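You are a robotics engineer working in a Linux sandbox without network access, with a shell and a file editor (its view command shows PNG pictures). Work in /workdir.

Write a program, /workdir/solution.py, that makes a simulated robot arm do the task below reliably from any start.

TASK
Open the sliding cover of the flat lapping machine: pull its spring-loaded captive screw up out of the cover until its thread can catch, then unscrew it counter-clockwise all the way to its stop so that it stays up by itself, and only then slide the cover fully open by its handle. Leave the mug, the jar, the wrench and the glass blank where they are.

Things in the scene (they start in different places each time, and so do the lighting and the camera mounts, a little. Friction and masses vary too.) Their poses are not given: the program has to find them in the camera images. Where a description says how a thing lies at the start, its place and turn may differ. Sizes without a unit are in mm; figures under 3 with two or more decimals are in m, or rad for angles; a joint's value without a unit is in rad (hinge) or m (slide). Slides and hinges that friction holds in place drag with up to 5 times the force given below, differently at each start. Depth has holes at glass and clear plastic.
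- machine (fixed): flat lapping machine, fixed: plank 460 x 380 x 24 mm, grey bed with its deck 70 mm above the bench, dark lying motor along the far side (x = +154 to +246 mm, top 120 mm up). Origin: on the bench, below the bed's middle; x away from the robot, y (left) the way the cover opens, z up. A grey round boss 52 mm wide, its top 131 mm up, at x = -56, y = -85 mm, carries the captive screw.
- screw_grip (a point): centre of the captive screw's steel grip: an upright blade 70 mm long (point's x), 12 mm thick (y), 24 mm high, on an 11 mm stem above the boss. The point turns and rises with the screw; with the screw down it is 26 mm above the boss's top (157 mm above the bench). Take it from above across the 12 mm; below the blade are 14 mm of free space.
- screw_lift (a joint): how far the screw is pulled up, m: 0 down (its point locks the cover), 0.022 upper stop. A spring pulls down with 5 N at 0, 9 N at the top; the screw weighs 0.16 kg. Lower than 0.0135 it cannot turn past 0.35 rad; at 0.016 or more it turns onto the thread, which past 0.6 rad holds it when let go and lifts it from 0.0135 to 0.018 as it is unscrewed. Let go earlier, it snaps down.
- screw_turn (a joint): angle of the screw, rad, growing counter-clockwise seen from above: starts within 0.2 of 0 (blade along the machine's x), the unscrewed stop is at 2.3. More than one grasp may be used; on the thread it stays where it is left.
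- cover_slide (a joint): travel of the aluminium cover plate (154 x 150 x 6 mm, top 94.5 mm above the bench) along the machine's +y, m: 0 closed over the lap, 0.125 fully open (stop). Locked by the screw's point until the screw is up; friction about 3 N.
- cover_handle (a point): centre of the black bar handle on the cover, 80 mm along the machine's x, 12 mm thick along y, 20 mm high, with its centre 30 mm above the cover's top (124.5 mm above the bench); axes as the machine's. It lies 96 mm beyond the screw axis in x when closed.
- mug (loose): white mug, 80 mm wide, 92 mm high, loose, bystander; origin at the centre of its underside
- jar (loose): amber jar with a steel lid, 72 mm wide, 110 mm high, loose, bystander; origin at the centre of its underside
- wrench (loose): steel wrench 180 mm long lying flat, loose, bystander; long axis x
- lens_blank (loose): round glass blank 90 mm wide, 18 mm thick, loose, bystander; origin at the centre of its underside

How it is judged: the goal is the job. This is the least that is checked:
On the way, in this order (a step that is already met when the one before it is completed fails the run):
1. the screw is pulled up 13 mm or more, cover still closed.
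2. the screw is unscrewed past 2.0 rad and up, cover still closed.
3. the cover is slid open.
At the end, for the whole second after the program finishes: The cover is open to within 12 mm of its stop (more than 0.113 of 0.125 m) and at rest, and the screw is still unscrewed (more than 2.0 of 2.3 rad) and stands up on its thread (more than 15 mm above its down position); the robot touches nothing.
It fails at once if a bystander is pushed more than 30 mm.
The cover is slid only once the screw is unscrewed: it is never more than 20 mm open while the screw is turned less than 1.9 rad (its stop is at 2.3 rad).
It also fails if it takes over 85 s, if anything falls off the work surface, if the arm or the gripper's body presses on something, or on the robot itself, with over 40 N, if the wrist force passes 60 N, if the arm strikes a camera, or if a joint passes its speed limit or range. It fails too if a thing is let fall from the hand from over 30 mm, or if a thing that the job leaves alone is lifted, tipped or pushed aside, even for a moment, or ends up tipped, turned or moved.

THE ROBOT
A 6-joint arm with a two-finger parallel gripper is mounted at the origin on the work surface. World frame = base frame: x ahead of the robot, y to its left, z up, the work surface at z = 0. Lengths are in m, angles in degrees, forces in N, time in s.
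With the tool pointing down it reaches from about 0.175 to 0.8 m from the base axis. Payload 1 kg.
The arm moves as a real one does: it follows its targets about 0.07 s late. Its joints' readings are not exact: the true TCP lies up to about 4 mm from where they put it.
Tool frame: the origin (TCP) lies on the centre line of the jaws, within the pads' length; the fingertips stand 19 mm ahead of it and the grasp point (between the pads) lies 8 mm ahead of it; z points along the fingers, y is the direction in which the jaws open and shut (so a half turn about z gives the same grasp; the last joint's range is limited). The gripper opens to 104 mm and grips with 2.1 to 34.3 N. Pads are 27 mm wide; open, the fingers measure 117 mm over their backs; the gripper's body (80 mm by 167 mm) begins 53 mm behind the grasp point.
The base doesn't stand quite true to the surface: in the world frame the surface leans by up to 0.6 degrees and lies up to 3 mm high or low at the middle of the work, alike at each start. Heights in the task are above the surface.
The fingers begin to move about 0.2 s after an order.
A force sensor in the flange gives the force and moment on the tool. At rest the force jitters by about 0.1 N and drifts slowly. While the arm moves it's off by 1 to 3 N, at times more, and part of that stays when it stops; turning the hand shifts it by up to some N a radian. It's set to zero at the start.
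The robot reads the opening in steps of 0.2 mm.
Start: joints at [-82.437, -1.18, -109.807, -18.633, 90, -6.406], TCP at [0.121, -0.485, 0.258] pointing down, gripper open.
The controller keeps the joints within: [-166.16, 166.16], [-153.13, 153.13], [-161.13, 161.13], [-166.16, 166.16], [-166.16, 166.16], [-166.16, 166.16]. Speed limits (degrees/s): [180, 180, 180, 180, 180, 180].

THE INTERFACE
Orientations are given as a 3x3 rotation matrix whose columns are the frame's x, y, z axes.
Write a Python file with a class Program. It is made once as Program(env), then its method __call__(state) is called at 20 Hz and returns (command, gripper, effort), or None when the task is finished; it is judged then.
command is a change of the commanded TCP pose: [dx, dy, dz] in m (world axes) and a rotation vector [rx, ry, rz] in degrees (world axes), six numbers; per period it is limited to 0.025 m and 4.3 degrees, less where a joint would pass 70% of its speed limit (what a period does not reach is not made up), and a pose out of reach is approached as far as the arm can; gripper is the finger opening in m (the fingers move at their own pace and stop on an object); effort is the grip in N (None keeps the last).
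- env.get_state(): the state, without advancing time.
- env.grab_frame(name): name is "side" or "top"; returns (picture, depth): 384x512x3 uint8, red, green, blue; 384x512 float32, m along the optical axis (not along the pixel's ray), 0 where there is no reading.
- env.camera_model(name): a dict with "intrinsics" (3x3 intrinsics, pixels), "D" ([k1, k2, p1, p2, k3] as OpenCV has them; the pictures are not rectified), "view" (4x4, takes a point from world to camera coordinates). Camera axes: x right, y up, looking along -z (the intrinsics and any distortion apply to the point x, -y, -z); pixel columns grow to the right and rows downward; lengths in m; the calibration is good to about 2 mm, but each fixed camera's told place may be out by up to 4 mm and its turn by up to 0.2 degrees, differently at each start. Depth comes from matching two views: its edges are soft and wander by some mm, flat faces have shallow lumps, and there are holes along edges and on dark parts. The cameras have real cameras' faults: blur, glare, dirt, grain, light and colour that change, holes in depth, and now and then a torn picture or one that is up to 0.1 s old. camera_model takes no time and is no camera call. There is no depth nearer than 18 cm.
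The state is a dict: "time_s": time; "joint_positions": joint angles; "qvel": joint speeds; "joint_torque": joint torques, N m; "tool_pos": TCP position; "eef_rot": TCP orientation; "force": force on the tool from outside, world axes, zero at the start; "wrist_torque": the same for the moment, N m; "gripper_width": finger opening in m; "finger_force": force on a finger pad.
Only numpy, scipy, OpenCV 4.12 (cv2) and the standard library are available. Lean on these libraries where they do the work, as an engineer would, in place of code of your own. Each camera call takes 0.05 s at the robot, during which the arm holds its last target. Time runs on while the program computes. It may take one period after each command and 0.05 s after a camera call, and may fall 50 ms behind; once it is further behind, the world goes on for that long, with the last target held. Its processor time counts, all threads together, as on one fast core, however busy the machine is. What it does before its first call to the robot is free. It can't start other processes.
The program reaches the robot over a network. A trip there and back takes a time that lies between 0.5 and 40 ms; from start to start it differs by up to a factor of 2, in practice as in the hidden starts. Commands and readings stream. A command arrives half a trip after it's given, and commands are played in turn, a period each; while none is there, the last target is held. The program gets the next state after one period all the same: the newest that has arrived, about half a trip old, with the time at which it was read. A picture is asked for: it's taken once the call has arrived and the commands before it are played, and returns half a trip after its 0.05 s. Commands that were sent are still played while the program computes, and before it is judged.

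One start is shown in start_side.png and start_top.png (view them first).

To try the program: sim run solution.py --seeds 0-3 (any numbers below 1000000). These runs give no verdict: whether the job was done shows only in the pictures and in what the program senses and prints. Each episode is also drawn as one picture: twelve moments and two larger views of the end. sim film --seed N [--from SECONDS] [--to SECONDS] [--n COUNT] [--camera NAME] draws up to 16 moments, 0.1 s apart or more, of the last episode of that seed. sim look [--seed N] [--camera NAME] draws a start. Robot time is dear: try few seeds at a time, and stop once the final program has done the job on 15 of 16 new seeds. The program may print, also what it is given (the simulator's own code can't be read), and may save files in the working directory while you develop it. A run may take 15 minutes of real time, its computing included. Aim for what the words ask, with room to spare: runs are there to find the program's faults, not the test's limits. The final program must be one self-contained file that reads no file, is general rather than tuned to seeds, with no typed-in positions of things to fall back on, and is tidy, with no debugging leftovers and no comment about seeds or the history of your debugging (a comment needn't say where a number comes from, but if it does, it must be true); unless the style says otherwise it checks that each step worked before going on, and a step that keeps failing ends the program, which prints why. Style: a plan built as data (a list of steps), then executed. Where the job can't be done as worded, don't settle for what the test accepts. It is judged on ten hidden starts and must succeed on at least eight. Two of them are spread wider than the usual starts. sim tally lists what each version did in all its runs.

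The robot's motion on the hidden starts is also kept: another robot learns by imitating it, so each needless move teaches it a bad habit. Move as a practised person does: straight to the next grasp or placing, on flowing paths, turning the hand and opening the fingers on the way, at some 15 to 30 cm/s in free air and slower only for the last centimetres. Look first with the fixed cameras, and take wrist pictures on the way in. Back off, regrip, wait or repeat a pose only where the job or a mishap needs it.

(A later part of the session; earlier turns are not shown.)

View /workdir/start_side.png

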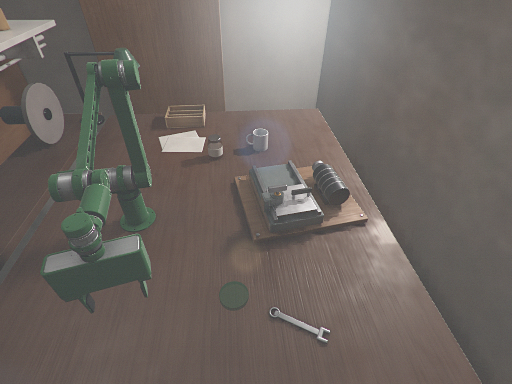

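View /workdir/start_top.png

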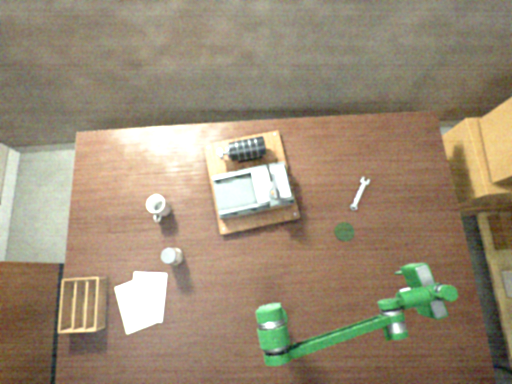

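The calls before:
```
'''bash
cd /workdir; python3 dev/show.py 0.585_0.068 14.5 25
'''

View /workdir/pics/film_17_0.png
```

```text
t phase | tcp in machine frame | cmd-tcp | yaw-m.yaw cmdyaw-yaw tiltx tilty| F(machine) | T | w ff j6
14.53 reach2    -44.8  -91.5  220.8 |   5.1   2.1  -4.6 |  126.4   -7.7  0.2 -0.0 |  11.6 -12.1   0.5 | -0.63  0.08  0.16 | 44.0  0.0 -148.2
14.57 reach2    -42.6  -91.4  220.8 |   5.6   2.1  -4.7 |  123.3   -8.5  0.2 -0.0 |  10.8 -12.9   0.3 | -0.63  0.10  0.16 | 44.0  0.0 -145.0
14.62 reach2    -40.1  -91.4  220.8 |   5.9   2.1  -4.7 |  119.8   -8.9  0.2 -0.0 |   9.8 -13.1  -0.2 | -0.63  0.13  0.18 | 44.0  0.0 -141.4
14.68 reach2    -37.4  -91.4  220.8 |   6.0   2.1  -4.7 |  116.0   -9.0  0.2 -0.0 |   9.5 -12.6  -0.3 | -0.64  0.14  0.18 | 44.0  0.0 -137.5
14.72 reach2    -34.6  -91.4  220.8 |   6.0   2.0  -4.7 |  112.2   -9.1  0.2 -0.0 |   8.5 -13.7   0.3 | -0.64  0.18  0.18 | 44.0  0.0 -133.6
14.78 reach2    -31.8  -91.4  220.8 |   6.0   2.0  -4.7 |  108.3   -9.1  0.2 -0.0 |   8.5 -13.0   1.4 | -0.63  0.19  0.17 | 44.0  0.0 -129.6
14.82 reach2    -29.0  -91.4  220.8 |   6.0   2.0  -4.7 |  104.4   -9.1  0.2 -0.0 |   6.5 -11.8   0.2 | -0.62  0.21  0.17 | 44.0  0.0 -125.6
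14.88 reach2    -26.2  -91.4  220.8 |   6.0   2.0  -4.7 |  100.4   -9.0  0.2 -0.0 |   6.6 -13.3  -1.1 | -0.63  0.24  0.19 | 44.0  0.0 -121.5
14.93 reach2    -23.4  -91.3  220.8 |   6.0   2.0  -4.7 |   96.5   -9.0  0.2 -0.0 |   5.9 -13.1  -0.8 | -0.61  0.26  0.18 | 44.0  0.0 -117.5
14.97 reach2    -20.6  -91.3  220.8 |   6.0   2.0  -4.7 |   92.5   -8.9  0.2 -0.0 |   5.0 -11.2  -0.2 | -0.62  0.28  0.18 | 44.0  0.0 -113.4
15.03 reach2    -17.9  -91.3  220.9 |   6.0   2.0  -4.7 |   88.5   -8.8  0.2  0.0 |   4.0 -12.1  -0.7 | -0.59  0.31  0.19 | 44.0  0.0 -109.3
15.07 reach2    -15.1  -91.3  220.9 |   6.0   2.0  -4.7 |   84.7   -8.9  0.2 -0.0 |   3.9 -10.6   0.7 | -0.60  0.33  0.20 | 44.0  0.0 -105.4
15.12 reach2    -12.3  -91.3  220.9 |   6.0   2.0  -4.7 |   80.8   -8.9  0.2 -0.0 |   3.0 -10.4  -0.0 | -0.58  0.35  0.18 | 44.0  0.0 -101.4
15.18 reach2     -9.5  -91.3  220.9 |   6.0   2.0  -4.8 |   76.9   -8.9  0.1 -0.0 |   3.3  -9.7   0.4 | -0.57  0.36  0.19 | 44.0  0.0 -97.4
15.22 reach2     -6.7  -91.3  220.9 |   6.0   2.0  -4.8 |   72.9   -8.8  0.1 -0.0 |   3.0  -9.5  -0.0 | -0.54  0.38  0.18 | 44.0  0.0 -93.4
15.28 reach2     -3.9  -91.3  220.9 |   6.0   2.0  -4.8 |   69.1   -8.9  0.1 -0.0 |   2.4  -9.7  -0.5 | -0.53  0.39  0.18 | 44.0  0.0 -89.4
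15.32 reach2     -1.1  -91.3  220.9 |   6.0   2.0  -4.8 |   65.1   -8.8  0.1 -0.0 |   0.6  -8.5  -1.0 | -0.51  0.41  0.19 | 44.0  0.0 -85.4
15.38 reach2      1.7  -91.3  220.9 |   6.0   2.0  -4.8 |   61.2   -8.8  0.1 -0.0 |   1.6  -9.6   0.4 | -0.51  0.43  0.19 | 44.0  0.0 -81.4
15.43 reach2      4.5  -91.3  220.9 |   6.0   2.0  -4.8 |   57.3   -8.8  0.1 -0.0 |   2.0  -8.1   0.4 | -0.48  0.42  0.18 | 44.0  0.0 -77.4
15.47 reach2      7.2  -91.3  220.9 |   6.0   2.0  -4.8 |   53.4   -8.8  0.1 -0.0 |   0.4  -7.7   0.0 | -0.46  0.45  0.18 | 44.0  0.0 -73.4
15.53 reach2     10.0  -91.3  220.9 |   6.0   2.0  -4.8 |   49.5   -8.8  0.1 -0.0 |  -0.3  -6.9  -0.4 | -0.44  0.45  0.16 | 44.0  0.0 -69.4
15.57 reach2     12.8  -91.3  220.9 |   6.0   2.0  -4.8 |   45.6   -8.8  0.1 -0.0 |  -0.8  -7.2   0.5 | -0.42  0.47  0.17 | 44.0  0.0 -65.4
15.62 reach2     15.6  -91.3  220.9 |   6.0   2.0  -4.8 |   41.7   -8.8  0.1 -0.0 |   1.3  -5.6   0.0 | -0.38  0.47  0.17 | 44.0  0.0 -61.4
15.68 reach2     18.4  -91.3  220.9 |   6.0   2.0  -4.8 |   37.8   -8.8  0.1 -0.0 |   0.7  -5.4  -0.2 | -0.37  0.48  0.17 | 44.0  0.0 -57.4
15.72 reach2     21.2  -91.3  221.0 |   6.0   2.0  -4.8 |   33.9   -8.8  0.1 -0.0 |   0.4  -4.5   0.3 | -0.35  0.47  0.15 | 44.0  0.0 -53.5
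15.78 reach2     24.0  -91.3  221.0 |   6.0   2.0  -4.8 |   30.0   -8.8  0.1 -0.0 |  -0.3  -3.1  -0.2 | -0.33  0.48  0.15 | 44.0  0.0 -49.5
15.82 reach2     26.8  -91.3  221.0 |   5.9   2.0  -4.9 |   26.1   -8.8  0.1 -0.0 |  -0.4  -2.6   0.0 | -0.31  0.50  0.15 | 44.0  0.0 -45.5
15.88 reach2     29.5  -91.3  221.0 |   5.9   2.0  -5.1 |   22.2   -8.7  0.1 -0.0 |  -0.2  -2.3  -0.4 | -0.28  0.49  0.14 | 44.0  0.0 -41.5
15.93 reach2     32.3  -91.4  221.0 |   5.6   2.0  -6.0 |   18.4   -8.3  0.1 -0.0 |   0.1  -1.3  -1.4 | -0.25  0.47  0.14 | 44.0  0.0 -37.5
15.97 reach2     35.1  -91.4  220.8 |   5.0   2.0  -7.8 |   14.6   -7.6  0.1 -0.0 |  -0.5  -0.2  -0.4 | -0.24  0.48  0.13 | 44.0  0.0 -33.7
16.02 reach2     37.7  -91.4  220.2 |   4.2   2.1 -10.3 |   11.1   -6.6  0.1 -0.0 |  -0.3  -1.3   0.4 | -0.23  0.46  0.13 | 44.0  0.0 -30.1
16.07 reach2     39.9  -91.4  218.6 |   3.4   2.0 -13.2 |    7.9   -5.4  0.1 -0.0 |   0.3  -0.1   0.8 | -0.20  0.46  0.11 | 44.0  0.0 -26.9
16.12 reach2     41.8  -91.4  215.9 |   2.4   2.0 -16.3 |    5.3   -4.0  0.1 -0.0 |   0.5   0.6  -0.0 | -0.18  0.46  0.12 | 44.0  0.0 -24.2
16.18 reach2     43.5  -91.4  212.0 |   1.3   2.0 -19.6 |    3.2   -2.7  0.1 -0.0 |  -0.3   1.1   0.3 | -0.18  0.46  0.11 | 44.0  0.0 -22.1
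16.23 reach2     45.3  -91.6  207.8 |  -0.3   2.3 -23.3 |    1.7   -1.6  0.3 -0.0 |   0.9   1.0   0.3 | -0.16  0.44  0.11 | 44.0  0.0 -20.5
16.27 reach2     46.3  -91.7  201.7 |  -1.3   2.3 -25.8 |    0.7   -0.7  0.3 -0.0 |   0.7   0.7   0.2 | -0.16  0.44  0.10 | 44.0  0.0 -19.5
16.32 reach2     46.8  -91.7  194.0 |  -1.7   2.3 -27.0 |    0.2   -0.2  0.3 -0.0 |   1.1   1.3   0.5 | -0.16  0.45  0.11 | 44.0  0.0 -19.0
16.38 reach2     46.9  -91.7  185.5 |  -1.8   2.3 -27.0 |   -0.0    0.0  0.3 -0.0 |  -0.4   0.7   0.0 | -0.16  0.45  0.10 | 44.0  0.0 -18.7
16.43 reach2     46.9  -91.7  176.6 |  -1.8   2.3 -26.0 |   -0.1    0.1  0.3 -0.0 |  -1.0   0.6   0.5 | -0.16  0.44  0.11 | 44.0  0.0 -18.7
16.48 reach2     46.8  -91.7  167.8 |  -1.7   2.3 -24.1 |   -0.2    0.2  0.2 -0.0 |   0.2   2.0   0.0 | -0.14  0.42  0.10 | 44.0  0.0 -18.6
16.52 reach2     46.7  -91.7  159.6 |  -1.6   2.4 -21.6 |   -0.2    0.2  0.2 -0.0 |   0.4   2.6   0.5 | -0.16  0.45  0.11 | 44.0  0.0 -18.6
16.57 reach2     46.6  -91.8  152.2 |  -1.5   2.4 -18.5 |   -0.2    0.2  0.2 -0.0 |  -0.2   1.6  -0.3 | -0.17  0.45  0.11 | 44.0  0.0 -18.6
16.62 reach2     46.5  -91.7  146.0 |  -1.5   2.4 -15.3 |   -0.2    0.2  0.1 -0.0 |   0.4   1.9  -0.7 | -0.16  0.46  0.09 | 44.0  0.0 -18.6
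16.68 reach2     46.5  -91.7  140.9 |  -1.4   2.3 -12.0 |   -0.2    0.2  0.1 -0.0 |   0.2   2.3   0.5 | -0.16  0.44  0.11 | 44.0  0.0 -18.6
16.73 reach2     46.3  -91.6  137.1 |  -1.2   2.3  -8.9 |   -0.1    0.1  0.1 -0.0 |   0.6   2.5  -0.4 | -0.16  0.45  0.10 | 44.0  0.0 -18.7
16.77 reach2     46.2  -91.6  134.5 |  -1.1   2.2  -6.6 |   -0.1    0.1  0.1 -0.0 |   0.1   1.8   0.1 | -0.16  0.43  0.10 | 44.0  0.0 -18.7
16.82 reach2     46.2  -91.6  133.2 |  -1.1   2.2  -5.2 |   -0.1    0.1  0.1 -0.0 |   0.8   1.8   0.3 | -0.16  0.45  0.10 | 44.0  0.0 -18.7
16.88 reach2     46.2  -91.5  132.6 |  -1.1   2.2  -4.7 |   -0.1    0.1  0.1 -0.0 |   0.7   1.7   0.3 | -0.16  0.43  0.10 | 44.0  0.0 -18.7
16.93 reach2     46.2  -91.5  132.4 |  -1.2   2.2  -4.5 |   -0.0    0.0  0.1 -0.0 |   0.7   1.4   0.3 | -0.17  0.43  0.09 | 44.0  0.0 -18.7
16.98 reach2     46.2  -91.5  132.3 |  -1.2   2.2  -4.4 |   -0.0    0.0  0.1 -0.0 |   0.4   1.4   0.3 | -0.17  0.44  0.10 | 44.0  0.0 -18.8
17.02 reach2     46.2  -91.5  132.2 |  -1.1   2.1  -4.3 |   -0.0    0.0  0.1 -0.0 |   0.3   1.4   0.5 | -0.15  0.44  0.09 | 44.0  0.0 -18.8
17.07 reach2     46.1  -91.5  132.0 |  -1.1   2.1  -4.1 |   -0.0    0.0  0.0 -0.0 |   0.5   1.7   0.5 | -0.16  0.43  0.11 | 44.0  0.0 -18.8
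17.12 reach2     46.1  -91.4  131.9 |  -1.0   2.1  -4.0 |   -0.0    0.0  0.0 -0.0 |   0.5   1.5   0.7 | -0.16  0.44  0.11 | 44.0  0.0 -18.8
17.18 reach2     46.0  -91.4  131.8 |  -0.9   2.1  -3.8 |   -0.0    0.0  0.0 -0.0 |   0.5   1.7   0.4 | -0.15  0.43  0.11 | 44.0  0.0 -18.8
17.23 reach2     46.0  -91.4  131.7 |  -0.9   2.0  -3.7 |    0.0   -0.0 -0.0 -0.0 |   0.5   1.4   0.3 | -0.16  0.44  0.11 | 44.0  0.0 -18.8
17.27 grip2      45.9  -91.4  131.6 |  -0.9   2.0  -3.7 |    0.0   -0.0 -0.0 -0.0 |   0.0   0.0   0.0 | -0.16  0.43  0.11 | 44.0  0.0 -18.8
17.32 grip2      45.9  -91.4  131.5 |  -0.9   2.0  -3.6 |    0.0   -0.0 -0.0 -0.0 |  -0.2  -0.1  -0.2 | -0.17  0.45  0.11 | 44.0  0.0 -18.8
17.38 grip2      45.9  -91.4  131.5 |  -0.8   2.0  -3.6 |    0.0   -0.0 -0.0 -0.0 |  -0.0  -0.3  -0.0 | -0.16  0.45  0.11 | 44.0  0.0 -18.8
17.43 grip2      45.9  -91.4  131.5 |  -0.8   2.0  -3.5 |    0.0   -0.0 -0.0 -0.0 |  -0.2  -0.2  -0.0 | -0.17  0.44  0.11 | 44.0  0.0 -18.8
17.48 grip2      45.9  -91.4  131.4 |  -0.8   2.0  -3.5 |    0.0   -0.0 -0.0 -0.0 |  -0.1   0.1  -0.0 | -0.17  0.45  0.11 | 44.0  0.0 -18.8
17.52 grip2      45.9  -91.4  131.4 |  -0.8   2.0  -3.5 |    0.0   -0.0 -0.0 -0.0 |  -0.3  -0.1   0.1 | -0.18  0.44  0.10 | 37.8  0.0 -18.8
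17.57 grip2      46.1  -90.0  131.3 |  -1.1   0.8  -3.3 |    0.4   -0.4 -0.1  0.4 |  -4.8   5.7   2.4 |  0.91  1.19  0.32 | 26.3  3.5 -19.2
17.62 grip2      47.1  -83.5  130.5 |  -2.2  -5.4  -2.6 |    0.7   -0.7 -0.2  0.8 |  -2.5  11.7   1.4 |  1.35  1.16  0.12 | 12.9  3.4 -19.1
17.68 grip2      47.1  -83.0  130.5 |  -2.4  -5.7  -2.6 |    0.6   -0.6 -0.2  0.6 |  -7.5   7.7   6.1 |  1.12  1.62  0.14 | 11.9 29.9 -18.8
17.73 grip2      47.1  -83.0  130.5 |  -2.6  -5.6  -2.6 |    0.6   -0.6 -0.2  0.6 |  -6.5   6.7   5.4 |  0.99  1.43  0.10 | 11.9 29.9 -18.8
17.77 grip2      47.1  -83.0  130.5 |  -2.7  -5.4  -2.6 |    0.6   -0.6 -0.1  0.5 |  -4.9   6.1   4.9 |  0.91  1.24  0.09 | 11.9 29.9 -18.8
17.82 grip2      47.1  -82.9  130.5 |  -2.7  -5.3  -2.6 |    0.6   -0.6 -0.1  0.5 |  -3.8   5.4   4.3 |  0.86  1.07  0.11 | 11.9 29.9 -18.8
17.88 grip2      47.1  -82.9  130.5 |  -2.8  -5.2  -2.6 |    0.6   -0.6 -0.1  0.5 |  -3.2   5.3   3.7 |  0.80  0.95  0.09 | 11.9 29.9 -18.8
17.93 grip2      47.1  -82.9  130.6 |  -2.9  -5.1  -2.6 |    0.6   -0.6 -0.1  0.5 |  -2.6   5.2   3.5 |  0.76  0.86  0.11 | 11.9 29.9 -18.8
17.98 grip2      47.0  -82.9  130.6 |  -2.9  -5.0  -2.6 |    0.6   -0.6 -0.0  0.5 |  -2.1   5.0   3.5 |  0.73  0.78  0.11 | 11.9 29.9 -18.8
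18.02 grip2      47.0  -82.9  130.6 |  -2.9  -4.9  -2.6 |    0.6   -0.6 -0.0  0.5 |  -1.4   4.6   3.4 |  0.71  0.70  0.11 | 11.9 29.9 -18.8
18.07 grip2      47.0  -82.9  130.6 |  -2.9  -4.8  -2.6 |    0.6   -0.6 -0.0  0.5 |  -0.6   4.7   2.8 |  0.73  0.58  0.13 | 11.9 29.9 -18.7
18.12 grip2      47.0  -82.9  130.6 |  -2.9  -4.7  -2.6 |    0.6   -0.6 -0.0  0.5 |   0.5   5.0   2.0 |  0.79  0.37  0.12 | 11.9 29.9 -18.7
18.18 grip2      47.0  -82.9  130.6 |  -2.9  -4.6  -2.7 |    0.6   -0.6 -0.0  0.5 |   1.6   5.0   1.3 |  0.81  0.22  0.11 | 11.9 29.9 -18.7
18.23 grip2      47.0  -82.9  130.6 |  -2.8  -4.5  -2.7 |    0.5   -0.5 -0.0  0.5 |   1.4   4.7   1.5 |  0.81  0.23  0.11 | 11.9 29.9 -18.7
18.27 slide      47.0  -82.9  130.6 |  -2.8  -4.4  -2.6 |    0.5   -0.5 -0.0  0.5 |   1.3   5.0   1.3 |  0.81  0.22  0.12 | 11.9 29.9 -18.7
18.32 slide      47.0  -82.9  130.6 |  -2.8  -4.1  -2.6 |    0.6   -0.6 -0.0  0.5 |   1.5   4.9   1.4 |  0.80  0.22  0.13 | 11.9 29.9 -18.7
18.38 slide      47.0  -82.9  130.6 |  -2.8  -3.3  -2.6 |    0.5   -0.5 -0.0  0.5 |   1.4   5.2   1.5 |  0.81  0.22  0.12 | 11.9 29.9 -18.7
18.43 slide      47.0  -82.9  130.6 |  -2.8  -1.9  -2.6 |    0.5   -0.5  0.0  0.5 |   2.2   4.8   1.2 |  0.78  0.10  0.11 | 11.9 29.9 -18.7
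18.48 slide      47.0  -82.9  130.6 |  -2.7   0.4  -2.6 |    0.5   -0.5  0.0  0.4 |   3.8   3.7  -0.3 |  0.63 -0.15  0.11 | 11.9 29.9 -18.7
18.52 slide      46.9  -82.9  130.7 |  -2.5   3.4  -2.7 |    0.5   -0.5  0.1  0.3 |   5.6   1.3  -1.5 |  0.29 -0.50  0.11 | 11.9 29.9 -18.6
18.57 slide      46.9  -82.8  130.7 |  -2.3   7.2  -2.8 |    0.4   -0.4  0.1  0.0 |   8.0  -2.2  -3.0 | -0.15 -0.96  0.12 | 11.9 30.0 -18.5
18.62 slide      46.9  -82.8  130.7 |  -1.9  11.8  -3.0 |    0.4   -0.4  0.2 -0.0 |  11.5  -2.9  -5.5 | -0.31 -1.44  0.24 | 11.9 30.0 -18.4
18.68 slide      46.8  -82.7  130.8 |  -1.5  16.7  -3.3 |    0.3   -0.3  0.3 -0.4 |  15.1  -7.9  -8.3 | -0.96 -2.13  0.40 | 11.9 30.1 -18.2
18.73 slide      46.8  -82.4  130.8 |  -1.1  21.8  -3.5 |    0.1   -0.1  0.4 -1.0 |  15.8 -13.2  -9.8 | -1.74 -2.39  0.49 | 11.9 30.3 -17.9
18.77 slide      46.9  -80.3  130.7 |  -0.7  25.0  -3.7 |   -0.0    0.0  0.4 -1.2 |  13.6 -13.7  -7.0 | -1.77 -1.99  0.58 | 12.1 30.3 -17.5
18.82 slide      46.9  -76.7  130.7 |  -0.5  26.8  -3.8 |   -0.1    0.1  0.4 -1.3 |  10.7 -12.1  -5.9 | -1.78 -1.52  0.61 | 12.1 30.4 -17.1
18.88 slide      46.9  -72.4  130.6 |  -0.2  27.9  -3.9 |   -0.2    0.2  0.4 -1.4 |   9.3 -12.7  -4.9 | -1.81 -1.34  0.63 | 12.1 30.4 -16.6
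18.93 slide      46.9  -67.6  130.6 |  -0.0  28.5  -4.0 |   -0.2    0.2  0.3 -1.4 |   8.6 -13.6  -3.7 | -1.80 -1.20  0.64 | 12.1 30.4 -16.2
18.98 slide      46.9  -62.8  130.6 |   0.1  29.0  -4.0 |   -0.2    0.2  0.3 -1.5 |   5.1 -13.4  -3.2 | -1.77 -0.81  0.64 | 12.1 30.5 -15.7
19.02 slide      46.9  -58.0  130.6 |   0.2  29.6  -4.0 |   -0.3    0.3  0.3 -1.6 |   4.2 -13.8  -2.1 | -1.83 -0.59  0.62 | 12.1 30.5 -15.2
19.07 slide      46.9  -53.1  130.6 |   0.2  30.0  -4.0 |   -0.3    0.3  0.2 -1.6 |   2.3 -13.7  -2.0 | -1.81 -0.38  0.62 | 12.1 30.5 -14.8
19.12 slide      46.9  -48.0  130.5 |   0.2  30.3  -4.0 |   -0.3    0.3  0.2 -1.7 |   1.3 -14.2  -0.2 | -1.80 -0.20  0.62 | 12.1 30.5 -14.3
19.18 slide      46.9  -42.9  130.5 |   0.3  30.6  -4.0 |   -0.3    0.3  0.2 -1.7 |   1.7 -13.0  -1.0 | -1.83 -0.19  0.62 | 12.1 30.4 -13.8
19.23 slide      46.9  -37.8  130.5 |   0.3  30.9  -4.0 |   -0.4    0.4  0.2 -1.7 |   0.5 -13.1   0.8 | -1.84  0.00  0.58 | 12.1 30.5 -13.3
19.27 slide      46.9  -32.7  130.5 |   0.3  31.0  -4.0 |   -0.4    0.4  0.2 -1.7 |  -0.7 -13.4   0.1 | -1.84  0.13  0.59 | 12.1 30.5 -12.9
19.32 slide      46.8  -27.4  130.5 |   0.3  31.2  -4.0 |   -0.4    0.4  0.2 -1.8 |  -0.6 -14.0   0.3 | -1.85  0.27  0.60 | 12.1 30.5 -12.4
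19.38 slide      46.8  -22.2  130.5 |   0.3  31.3  -4.0 |   -0.4    0.4  0.2 -1.8 |  -1.8 -13.7   0.3 | -1.84  0.39  0.59 | 12.1 30.5 -11.9
19.43 slide      46.8  -17.0  130.5 |   0.3  31.1  -3.9 |   -0.4    0.4  0.2 -1.8 |  -1.9 -13.2   1.2 | -1.83  0.53  0.59 | 12.1 30.5 -11.4
19.48 slide      46.8  -11.8  130.5 |   0.3  30.5  -3.9 |   -0.4    0.4  0.2 -1.8 |  -3.5 -13.5   1.7 | -1.81  0.66  0.58 | 12.1 30.5 -11.0
19.52 slide      46.8   -6.7  130.4 |   0.2  29.3  -3.8 |   -0.4    0.4  0.2 -1.8 |  -3.5 -13.9   2.4 | -1.82  0.76  0.57 | 12.1 30.5 -10.5
19.57 slide      46.8   -1.9  130.4 |   0.2  27.6  -3.8 |   -0.4    0.4  0.2 -1.8 |  -3.3 -13.4   2.7 | -1.77  0.80  0.57 | 12.1 30.5 -10.1
19.62 slide      46.7    2.3  130.4 |   0.1  25.6  -3.7 |   -0.4    0.4  0.2 -1.8 |  -3.6 -12.2   2.6 | -1.75  0.82  0.57 | 12.1 30.5 -9.8
19.68 slide      46.7    5.9  130.4 |   0.0  23.6  -3.7 |   -0.4    0.4  0.2 -1.8 |  -3.9 -12.4   1.9 | -1.71  0.82  0.57 | 12.1 30.5 -9.5
19.73 slide      46.7    8.6  130.4 |  -0.0  21.6  -3.6 |   -0.4    0.4  0.2 -1.8 |  -3.9 -12.3   2.5 | -1.68  0.78  0.56 | 12.1 30.5 -9.2
19.77 slide      46.7   10.6  130.4 |  -0.1  20.0  -3.6 |   -0.3    0.3  0.2 -1.8 |  -3.2 -12.3   2.2 | -1.65  0.72  0.56 | 12.1 30.5 -9.1
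19.82 creep2     46.7   11.8  130.4 |  -0.1  19.5  -3.6 |   -0.3    0.3  0.2 -1.8 |  -3.0 -12.3   1.6 | -1.63  0.65  0.56 | 12.1 30.5 -9.0
19.88 creep2     46.7   12.4  130.4 |  -0.1  19.5  -3.6 |   -0.3    0.3  0.2 -1.8 |  -2.7 -12.5   1.3 | -1.65  0.56  0.55 | 12.1 30.5 -8.9
19.93 creep2     46.7   12.9  130.4 |  -0.2  19.7  -3.5 |   -0.3    0.3  0.2 -1.8 |  -1.9 -12.6   1.7 | -1.66  0.52  0.56 | 12.1 30.5 -8.9
19.98 creep2     46.7   13.6  130.4 |  -0.2  19.7  -3.5 |   -0.3    0.3  0.2 -1.8 |  -1.9 -12.8   1.4 | -1.66  0.50  0.57 | 12.1 30.5 -8.8
20.02 creep2     46.7   14.3  130.4 |  -0.2  19.8  -3.5 |   -0.3    0.3  0.2 -1.8 |  -1.7 -12.3   1.4 | -1.65  0.48  0.57 | 12.1 30.5 -8.7
20.07 creep2     46.7   15.0  130.4 |  -0.2  19.8  -3.5 |   -0.3    0.3  0.2 -1.8 |  -1.3 -12.2   1.2 | -1.65  0.47  0.57 | 12.1 30.5 -8.7
20.12 creep2     46.7   15.7  130.4 |  -0.2  19.8  -3.5 |   -0.3    0.3  0.2 -1.8 |  -1.7 -12.5   1.5 | -1.66  0.47  0.58 | 12.1 30.5 -8.6
20.18 creep2     46.6   16.4  130.4 |  -0.2  19.8  -3.5 |   -0.3    0.3  0.2 -1.8 |  -1.4 -12.6   1.8 | -1.66  0.48  0.57 | 12.1 30.5 -8.6
20.23 creep2     46.6   17.1  130.4 |  -0.2  19.8  -3.5 |   -0.3    0.3  0.2 -1.8 |  -2.0 -12.3   1.2 | -1.65  0.48  0.56 | 12.1 30.5 -8.5
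20.27 creep2     46.6   17.8  130.4 |  -0.2  19.8  -3.4 |   -0.3    0.3  0.2 -1.8 |  -1.6 -12.9   1.0 | -1.66  0.47  0.57 | 12.1 30.5 -8.4
20.32 creep2     46.6   18.5  130.4 |  -0.2  19.8  -3.4 |   -0.3    0.3  0.2 -1.8 |  -1.3 -12.4   1.1 | -1.67  0.47  0.57 | 12.1 30.5 -8.4
20.38 creep2     46.6   19.2  130.4 |  -0.2  19.8  -3.4 |   -0.3    0.3  0.2 -1.8 |  -1.6 -12.8   1.2 | -1.67  0.48  0.56 | 12.1 30.5 -8.3
20.43 creep2     46.6   19.9  130.4 |  -0.3  19.8  -3.4 |   -0.3    0.3  0.2 -1.8 |  -1.6 -12.6   1.0 | -1.66  0.47  0.57 | 12.1 30.5 -8.2
20.48 creep2     46.6   20.6  130.4 |  -0.3  19.8  -3.4 |   -0.3    0.3  0.2 -1.8 |  -1.5 -12.5   1.3 | -1.66  0.47  0.56 | 12.1 30.5 -8.2
20.52 creep2     46.6   21.3  130.4 |  -0.3  19.8  -3.4 |   -0.3    0.3  0.2 -1.8 |  -1.6 -12.8   1.4 | -1.67  0.48  0.57 | 12.1 30.5 -8.1
20.57 creep2     46.6   22.0  130.4 |  -0.3  19.8  -3.4 |   -0.3    0.3  0.2 -1.8 |  -1.4 -12.6   1.3 | -1.66  0.48  0.56 | 12.1 30.5 -8.1
20.62 creep2     46.6   22.7  130.4 |  -0.3  19.8  -3.4 |   -0.3    0.3  0.2 -1.8 |  -1.5 -12.4   0.9 | -1.66  0.48  0.56 | 12.1 30.5 -8.0
20.68 creep2     46.6   23.4  130.4 |  -0.3  19.8  -3.4 |   -0.3    0.3  0.2 -1.8 |  -1.4 -12.5   0.9 | -1.66  0.49  0.56 | 12.1 30.5 -7.9
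20.73 creep2     46.6   24.1  130.4 |  -0.3  19.8  -3.4 |   -0.3    0.3  0.2 -1.8 |  -2.0 -12.1   0.9 | -1.64  0.50  0.56 | 12.1 30.5 -7.9
20.77 creep2     46.6   24.8  130.4 |  -0.3  19.8  -3.4 |   -0.3    0.3  0.2 -1.8 |  -2.2 -12.5   1.5 | -1.65  0.51  0.56 | 12.1 30.5 -7.8
20.82 creep2     46.6   25.5  130.4 |  -0.3  19.8  -3.3 |   -0.3    0.3  0.2 -1.8 |  -2.2 -12.6   1.5 | -1.66  0.50  0.57 | 12.1 30.5 -7.7
20.88 creep2     46.6   26.2  130.4 |  -0.4  19.8  -3.3 |   -0.3    0.3  0.2 -1.8 |  -1.6 -12.8   1.4 | -1.65  0.49  0.57 | 12.1 30.5 -7.7
20.93 creep2     46.6   26.9  130.4 |  -0.4  19.7  -3.3 |   -0.3    0.3  0.2 -1.8 |  -2.0 -12.4   0.6 | -1.66  0.47  0.57 | 12.1 30.5 -7.6
20.98 creep2     46.6   27.6  130.4 |  -0.4  19.7  -3.3 |   -0.3    0.3  0.2 -1.8 |  -1.4 -12.7   0.9 | -1.66  0.47  0.57 | 12.1 30.5 -7.5
21.02 creep2     46.6   28.3  130.4 |  -0.4  19.7  -3.3 |   -0.3    0.3  0.2 -1.8 |  -1.8 -12.1   1.2 | -1.66  0.47  0.57 | 12.1 30.5 -7.5
21.07 creep2     46.6   29.0  130.4 |  -0.4  19.7  -3.3 |   -0.3    0.3  0.2 -1.8 |  -1.3 -12.6   1.1 | -1.65  0.48  0.57 | 12.1 30.5 -7.4
21.12 creep2     46.6   29.7  130.4 |  -0.4  19.7  -3.3 |   -0.3    0.3  0.2 -1.8 |  -1.6 -12.3   1.4 | -1.65  0.49  0.56 | 12.1 30.5 -7.4
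21.18 creep2     46.6   30.4  130.4 |  -0.4  19.7  -3.3 |   -0.3    0.3  0.2 -1.8 |  -1.9 -12.5   1.5 | -1.64  0.50  0.57 | 12.1 30.5 -7.3
21.23 creep2     46.6   31.1  130.4 |  -0.4  19.7  -3.3 |   -0.3    0.3  0.2 -1.8 |  -1.1 -12.8   1.4 | -1.65  0.48  0.57 | 12.1 30.5 -7.2
21.27 creep2     46.6   31.8  130.4 |  -0.4  19.7  -3.2 |   -0.3    0.3  0.2 -1.8 |  -1.4 -12.1   1.5 | -1.65  0.48  0.57 | 12.1 30.5 -7.2
21.32 release2   46.6   32.5  130.4 |  -0.4  19.0  -3.2 |   -0.3    0.3  0.2 -1.8 |  -1.6 -12.4   1.1 | -1.64  0.49  0.57 | 12.1 30.5 -7.1
21.38 release2   46.6   33.2  130.4 |  -0.4  18.4  -3.2 |   -0.3    0.3  0.2 -1.7 |  -2.0 -12.1   1.8 | -1.63  0.50  0.56 | 12.1 30.5 -7.1
21.43 release2   46.6   33.5  130.4 |  -0.4  18.0  -3.2 |   -0.3    0.3  0.2 -1.7 |  -1.4 -11.9   1.3 | -1.62  0.50  0.56 | 12.1 30.5 -7.0
21.48 release2   46.6   33.6  130.4 |  -0.4  17.9  -3.2 |   -0.3    0.3  0.2 -1.7 |  -1.7 -11.9   1.4 | -1.62  0.49  0.56 | 12.1 30.5 -7.0
21.52 release2   46.6   33.6  130.4 |  -0.4  17.9  -3.2 |   -0.3    0.3  0.2 -1.7 |  -1.5 -11.8   1.2 | -1.61  0.50  0.56 | 12.1 30.5 -7.0
21.57 release2   46.7   36.4  130.2 |  -0.5  15.1  -3.0 |   -0.5    0.5  0.1 -1.2 |  -2.1  -2.6   2.9 | -0.85  0.80  0.10 | 18.5  2.3 -6.7
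21.62 release2   46.8   41.8  129.8 |  -0.7   9.7  -2.6 |   -0.3    0.3 -0.0 -0.4 |   0.2  -0.2  -0.5 | -0.17  0.45  0.10 | 29.9  0.0 -6.7
21.68 release2   46.7   45.0  129.5 |  -0.5   6.5  -2.3 |   -0.1    0.1 -0.0 -0.5 |  -0.4  -0.1  -0.4 | -0.17  0.43  0.10 | 39.0  0.0 -6.6
21.73 release2   46.7   48.2  129.4 |  -0.5   3.3  -2.2 |    0.2   -0.2 -0.1 -0.5 |  -0.0  -0.7   0.1 | -0.24  0.43  0.11 | 42.2  0.1 -6.6
21.77 release2   46.7   48.9  129.4 |  -0.5   2.7  -2.3 |    0.2   -0.2 -0.1 -0.4 |  -0.1  -0.3   0.0 | -0.24  0.49  0.10 | 43.4  0.2 -6.6
21.82 release2   46.7   49.0  129.5 |  -0.6   2.5  -2.3 |    0.1   -0.1 -0.1 -0.1 |   0.4  -0.3  -0.3 | -0.16  0.44  0.11 | 43.8  0.0 -6.5
21.88 release2   46.7   48.4  129.6 |  -0.5   3.1  -2.4 |    0.0   -0.0 -0.1 -0.1 |  -0.3  -0.8  -0.3 | -0.17  0.44  0.11 | 44.0  0.0 -6.5
21.93 release2   46.7   48.7  129.7 |  -0.6   2.8  -2.6 |    0.0   -0.0 -0.1 -0.1 |   0.2   0.3   0.6 | -0.16  0.44  0.11 | 44.0  0.0 -6.5
21.98 release2   46.7   49.0  129.9 |  -0.6   2.5  -2.7 |    0.1   -0.1 -0.1 -0.1 |  -0.3   0.0  -0.0 | -0.15  0.45  0.10 | 44.0  0.0 -6.5
22.02 release2   46.7   49.1  130.0 |  -0.5   2.5  -2.8 |    0.1   -0.1 -0.1 -0.2 |  -0.2   0.1  -0.3 | -0.17  0.46  0.11 | 44.0  0.0 -6.5
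22.07 release2   46.7   49.1  130.1 |  -0.5   2.4  -2.9 |    0.1   -0.1 -0.1 -0.2 |  -0.4  -0.3  -0.4 | -0.19  0.45  0.11 | 44.0  0.0 -6.5
22.12 leave      46.7   49.1  130.2 |  -0.5   2.5   1.0 |    0.1   -0.1 -0.1 -0.2 |  -0.3  -0.2  -0.2 | -0.16  0.44  0.10 | 44.0  0.0 -6.5
22.18 leave      46.4   49.1  130.3 |  -0.2   2.5   4.9 |    0.0   -0.0 -0.1 -0.1 |  -0.1  -0.1  -0.8 | -0.17  0.42  0.11 | 44.0  0.0 -6.5
22.23 leave      45.4   48.9  131.8 |   0.7   2.6   7.4 |    0.0   -0.0 -0.3 -0.3 |  -0.2  -0.0  -1.0 | -0.16  0.45  0.10 | 44.0  0.0 -6.5
22.27 leave      45.3   49.0  135.2 |   0.9   2.5   8.0 |    0.0   -0.0 -0.3 -0.2 |  -0.7  -0.3  -0.6 | -0.20  0.45  0.12 | 44.0  0.0 -6.4
22.32 leave      45.7   49.0  139.8 |   0.5   2.5   7.4 |    0.0   -0.0 -0.2 -0.2 |   0.3   0.3  -0.8 | -0.19  0.44  0.11 | 44.0  0.0 -6.4
22.38 leave      46.1   49.1  144.5 |   0.1   2.4   6.7 |    0.0   -0.0 -0.1 -0.2 |   0.2   0.9  -0.4 | -0.16  0.44  0.11 | 44.0  0.0 -6.4
22.43 leave      46.4   49.2  148.9 |  -0.2   2.3   6.3 |    0.0   -0.0 -0.1 -0.1 |   0.1   0.4  -0.4 | -0.15  0.44  0.10 | 44.0  0.0 -6.4
22.48 leave      46.5   49.4  153.2 |  -0.4   2.2   6.0 |    0.0   -0.0 -0.1 -0.1 |  -0.3  -0.1  -0.8 | -0.15  0.44  0.11 | 44.0  0.0 -6.4
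22.52 leave      46.7   49.6  157.3 |  -0.5   2.0   5.9 |    0.0   -0.0 -0.1 -0.0 |  -0.1   0.3  -0.6 | -0.17  0.44  0.11 | 44.0  0.0 -6.4
22.57 leave      46.7   49.8  161.4 |  -0.6   1.8   5.8 |    0.0   -0.0 -0.1  0.0 |  -0.8   0.6  -0.0 | -0.16  0.43  0.11 | 44.0  0.0 -6.4
22.62 leave      46.8   49.9  165.4 |  -0.7   1.6   5.7 |    0.0   -0.0 -0.1  0.1 |  -1.1  -0.4  -0.7 | -0.16  0.44  0.10 | 44.0  0.0 -6.4
22.68 leave      46.8   49.9  169.5 |  -0.7   1.6   5.7 |    0.0   -0.0 -0.1  0.1 |  -0.5  -0.4  -0.7 | -0.16  0.46  0.12 | 44.0  0.0 -6.4
22.73 leave      46.9   49.8  173.5 |  -0.7   1.7   5.7 |    0.0   -0.0 -0.1  0.0 |  -0.7  -0.1  -0.1 | -0.15  0.45  0.11 | 44.0  0.0 -6.4
22.77 leave      46.9   49.8  177.5 |  -0.7   1.8   5.7 |    0.0   -0.0 -0.0  0.0 |  -0.4  -0.3  -0.8 | -0.16  0.44  0.10 | 44.0  0.0 -6.4
22.82 leave      46.9   49.7  181.5 |  -0.7   1.8   5.7 |    0.0   -0.0 -0.0  0.0 |   0.4   1.0  -1.1 | -0.16  0.45  0.11 | 44.0  0.0 -6.4
22.88 leave      46.9   49.7  185.5 |  -0.8   1.8   1.7 |    0.0   -0.0 -0.0  0.0 |   0.5   0.9  -0.8 | -0.16  0.44  0.11 | 44.0  0.0 -6.4
```

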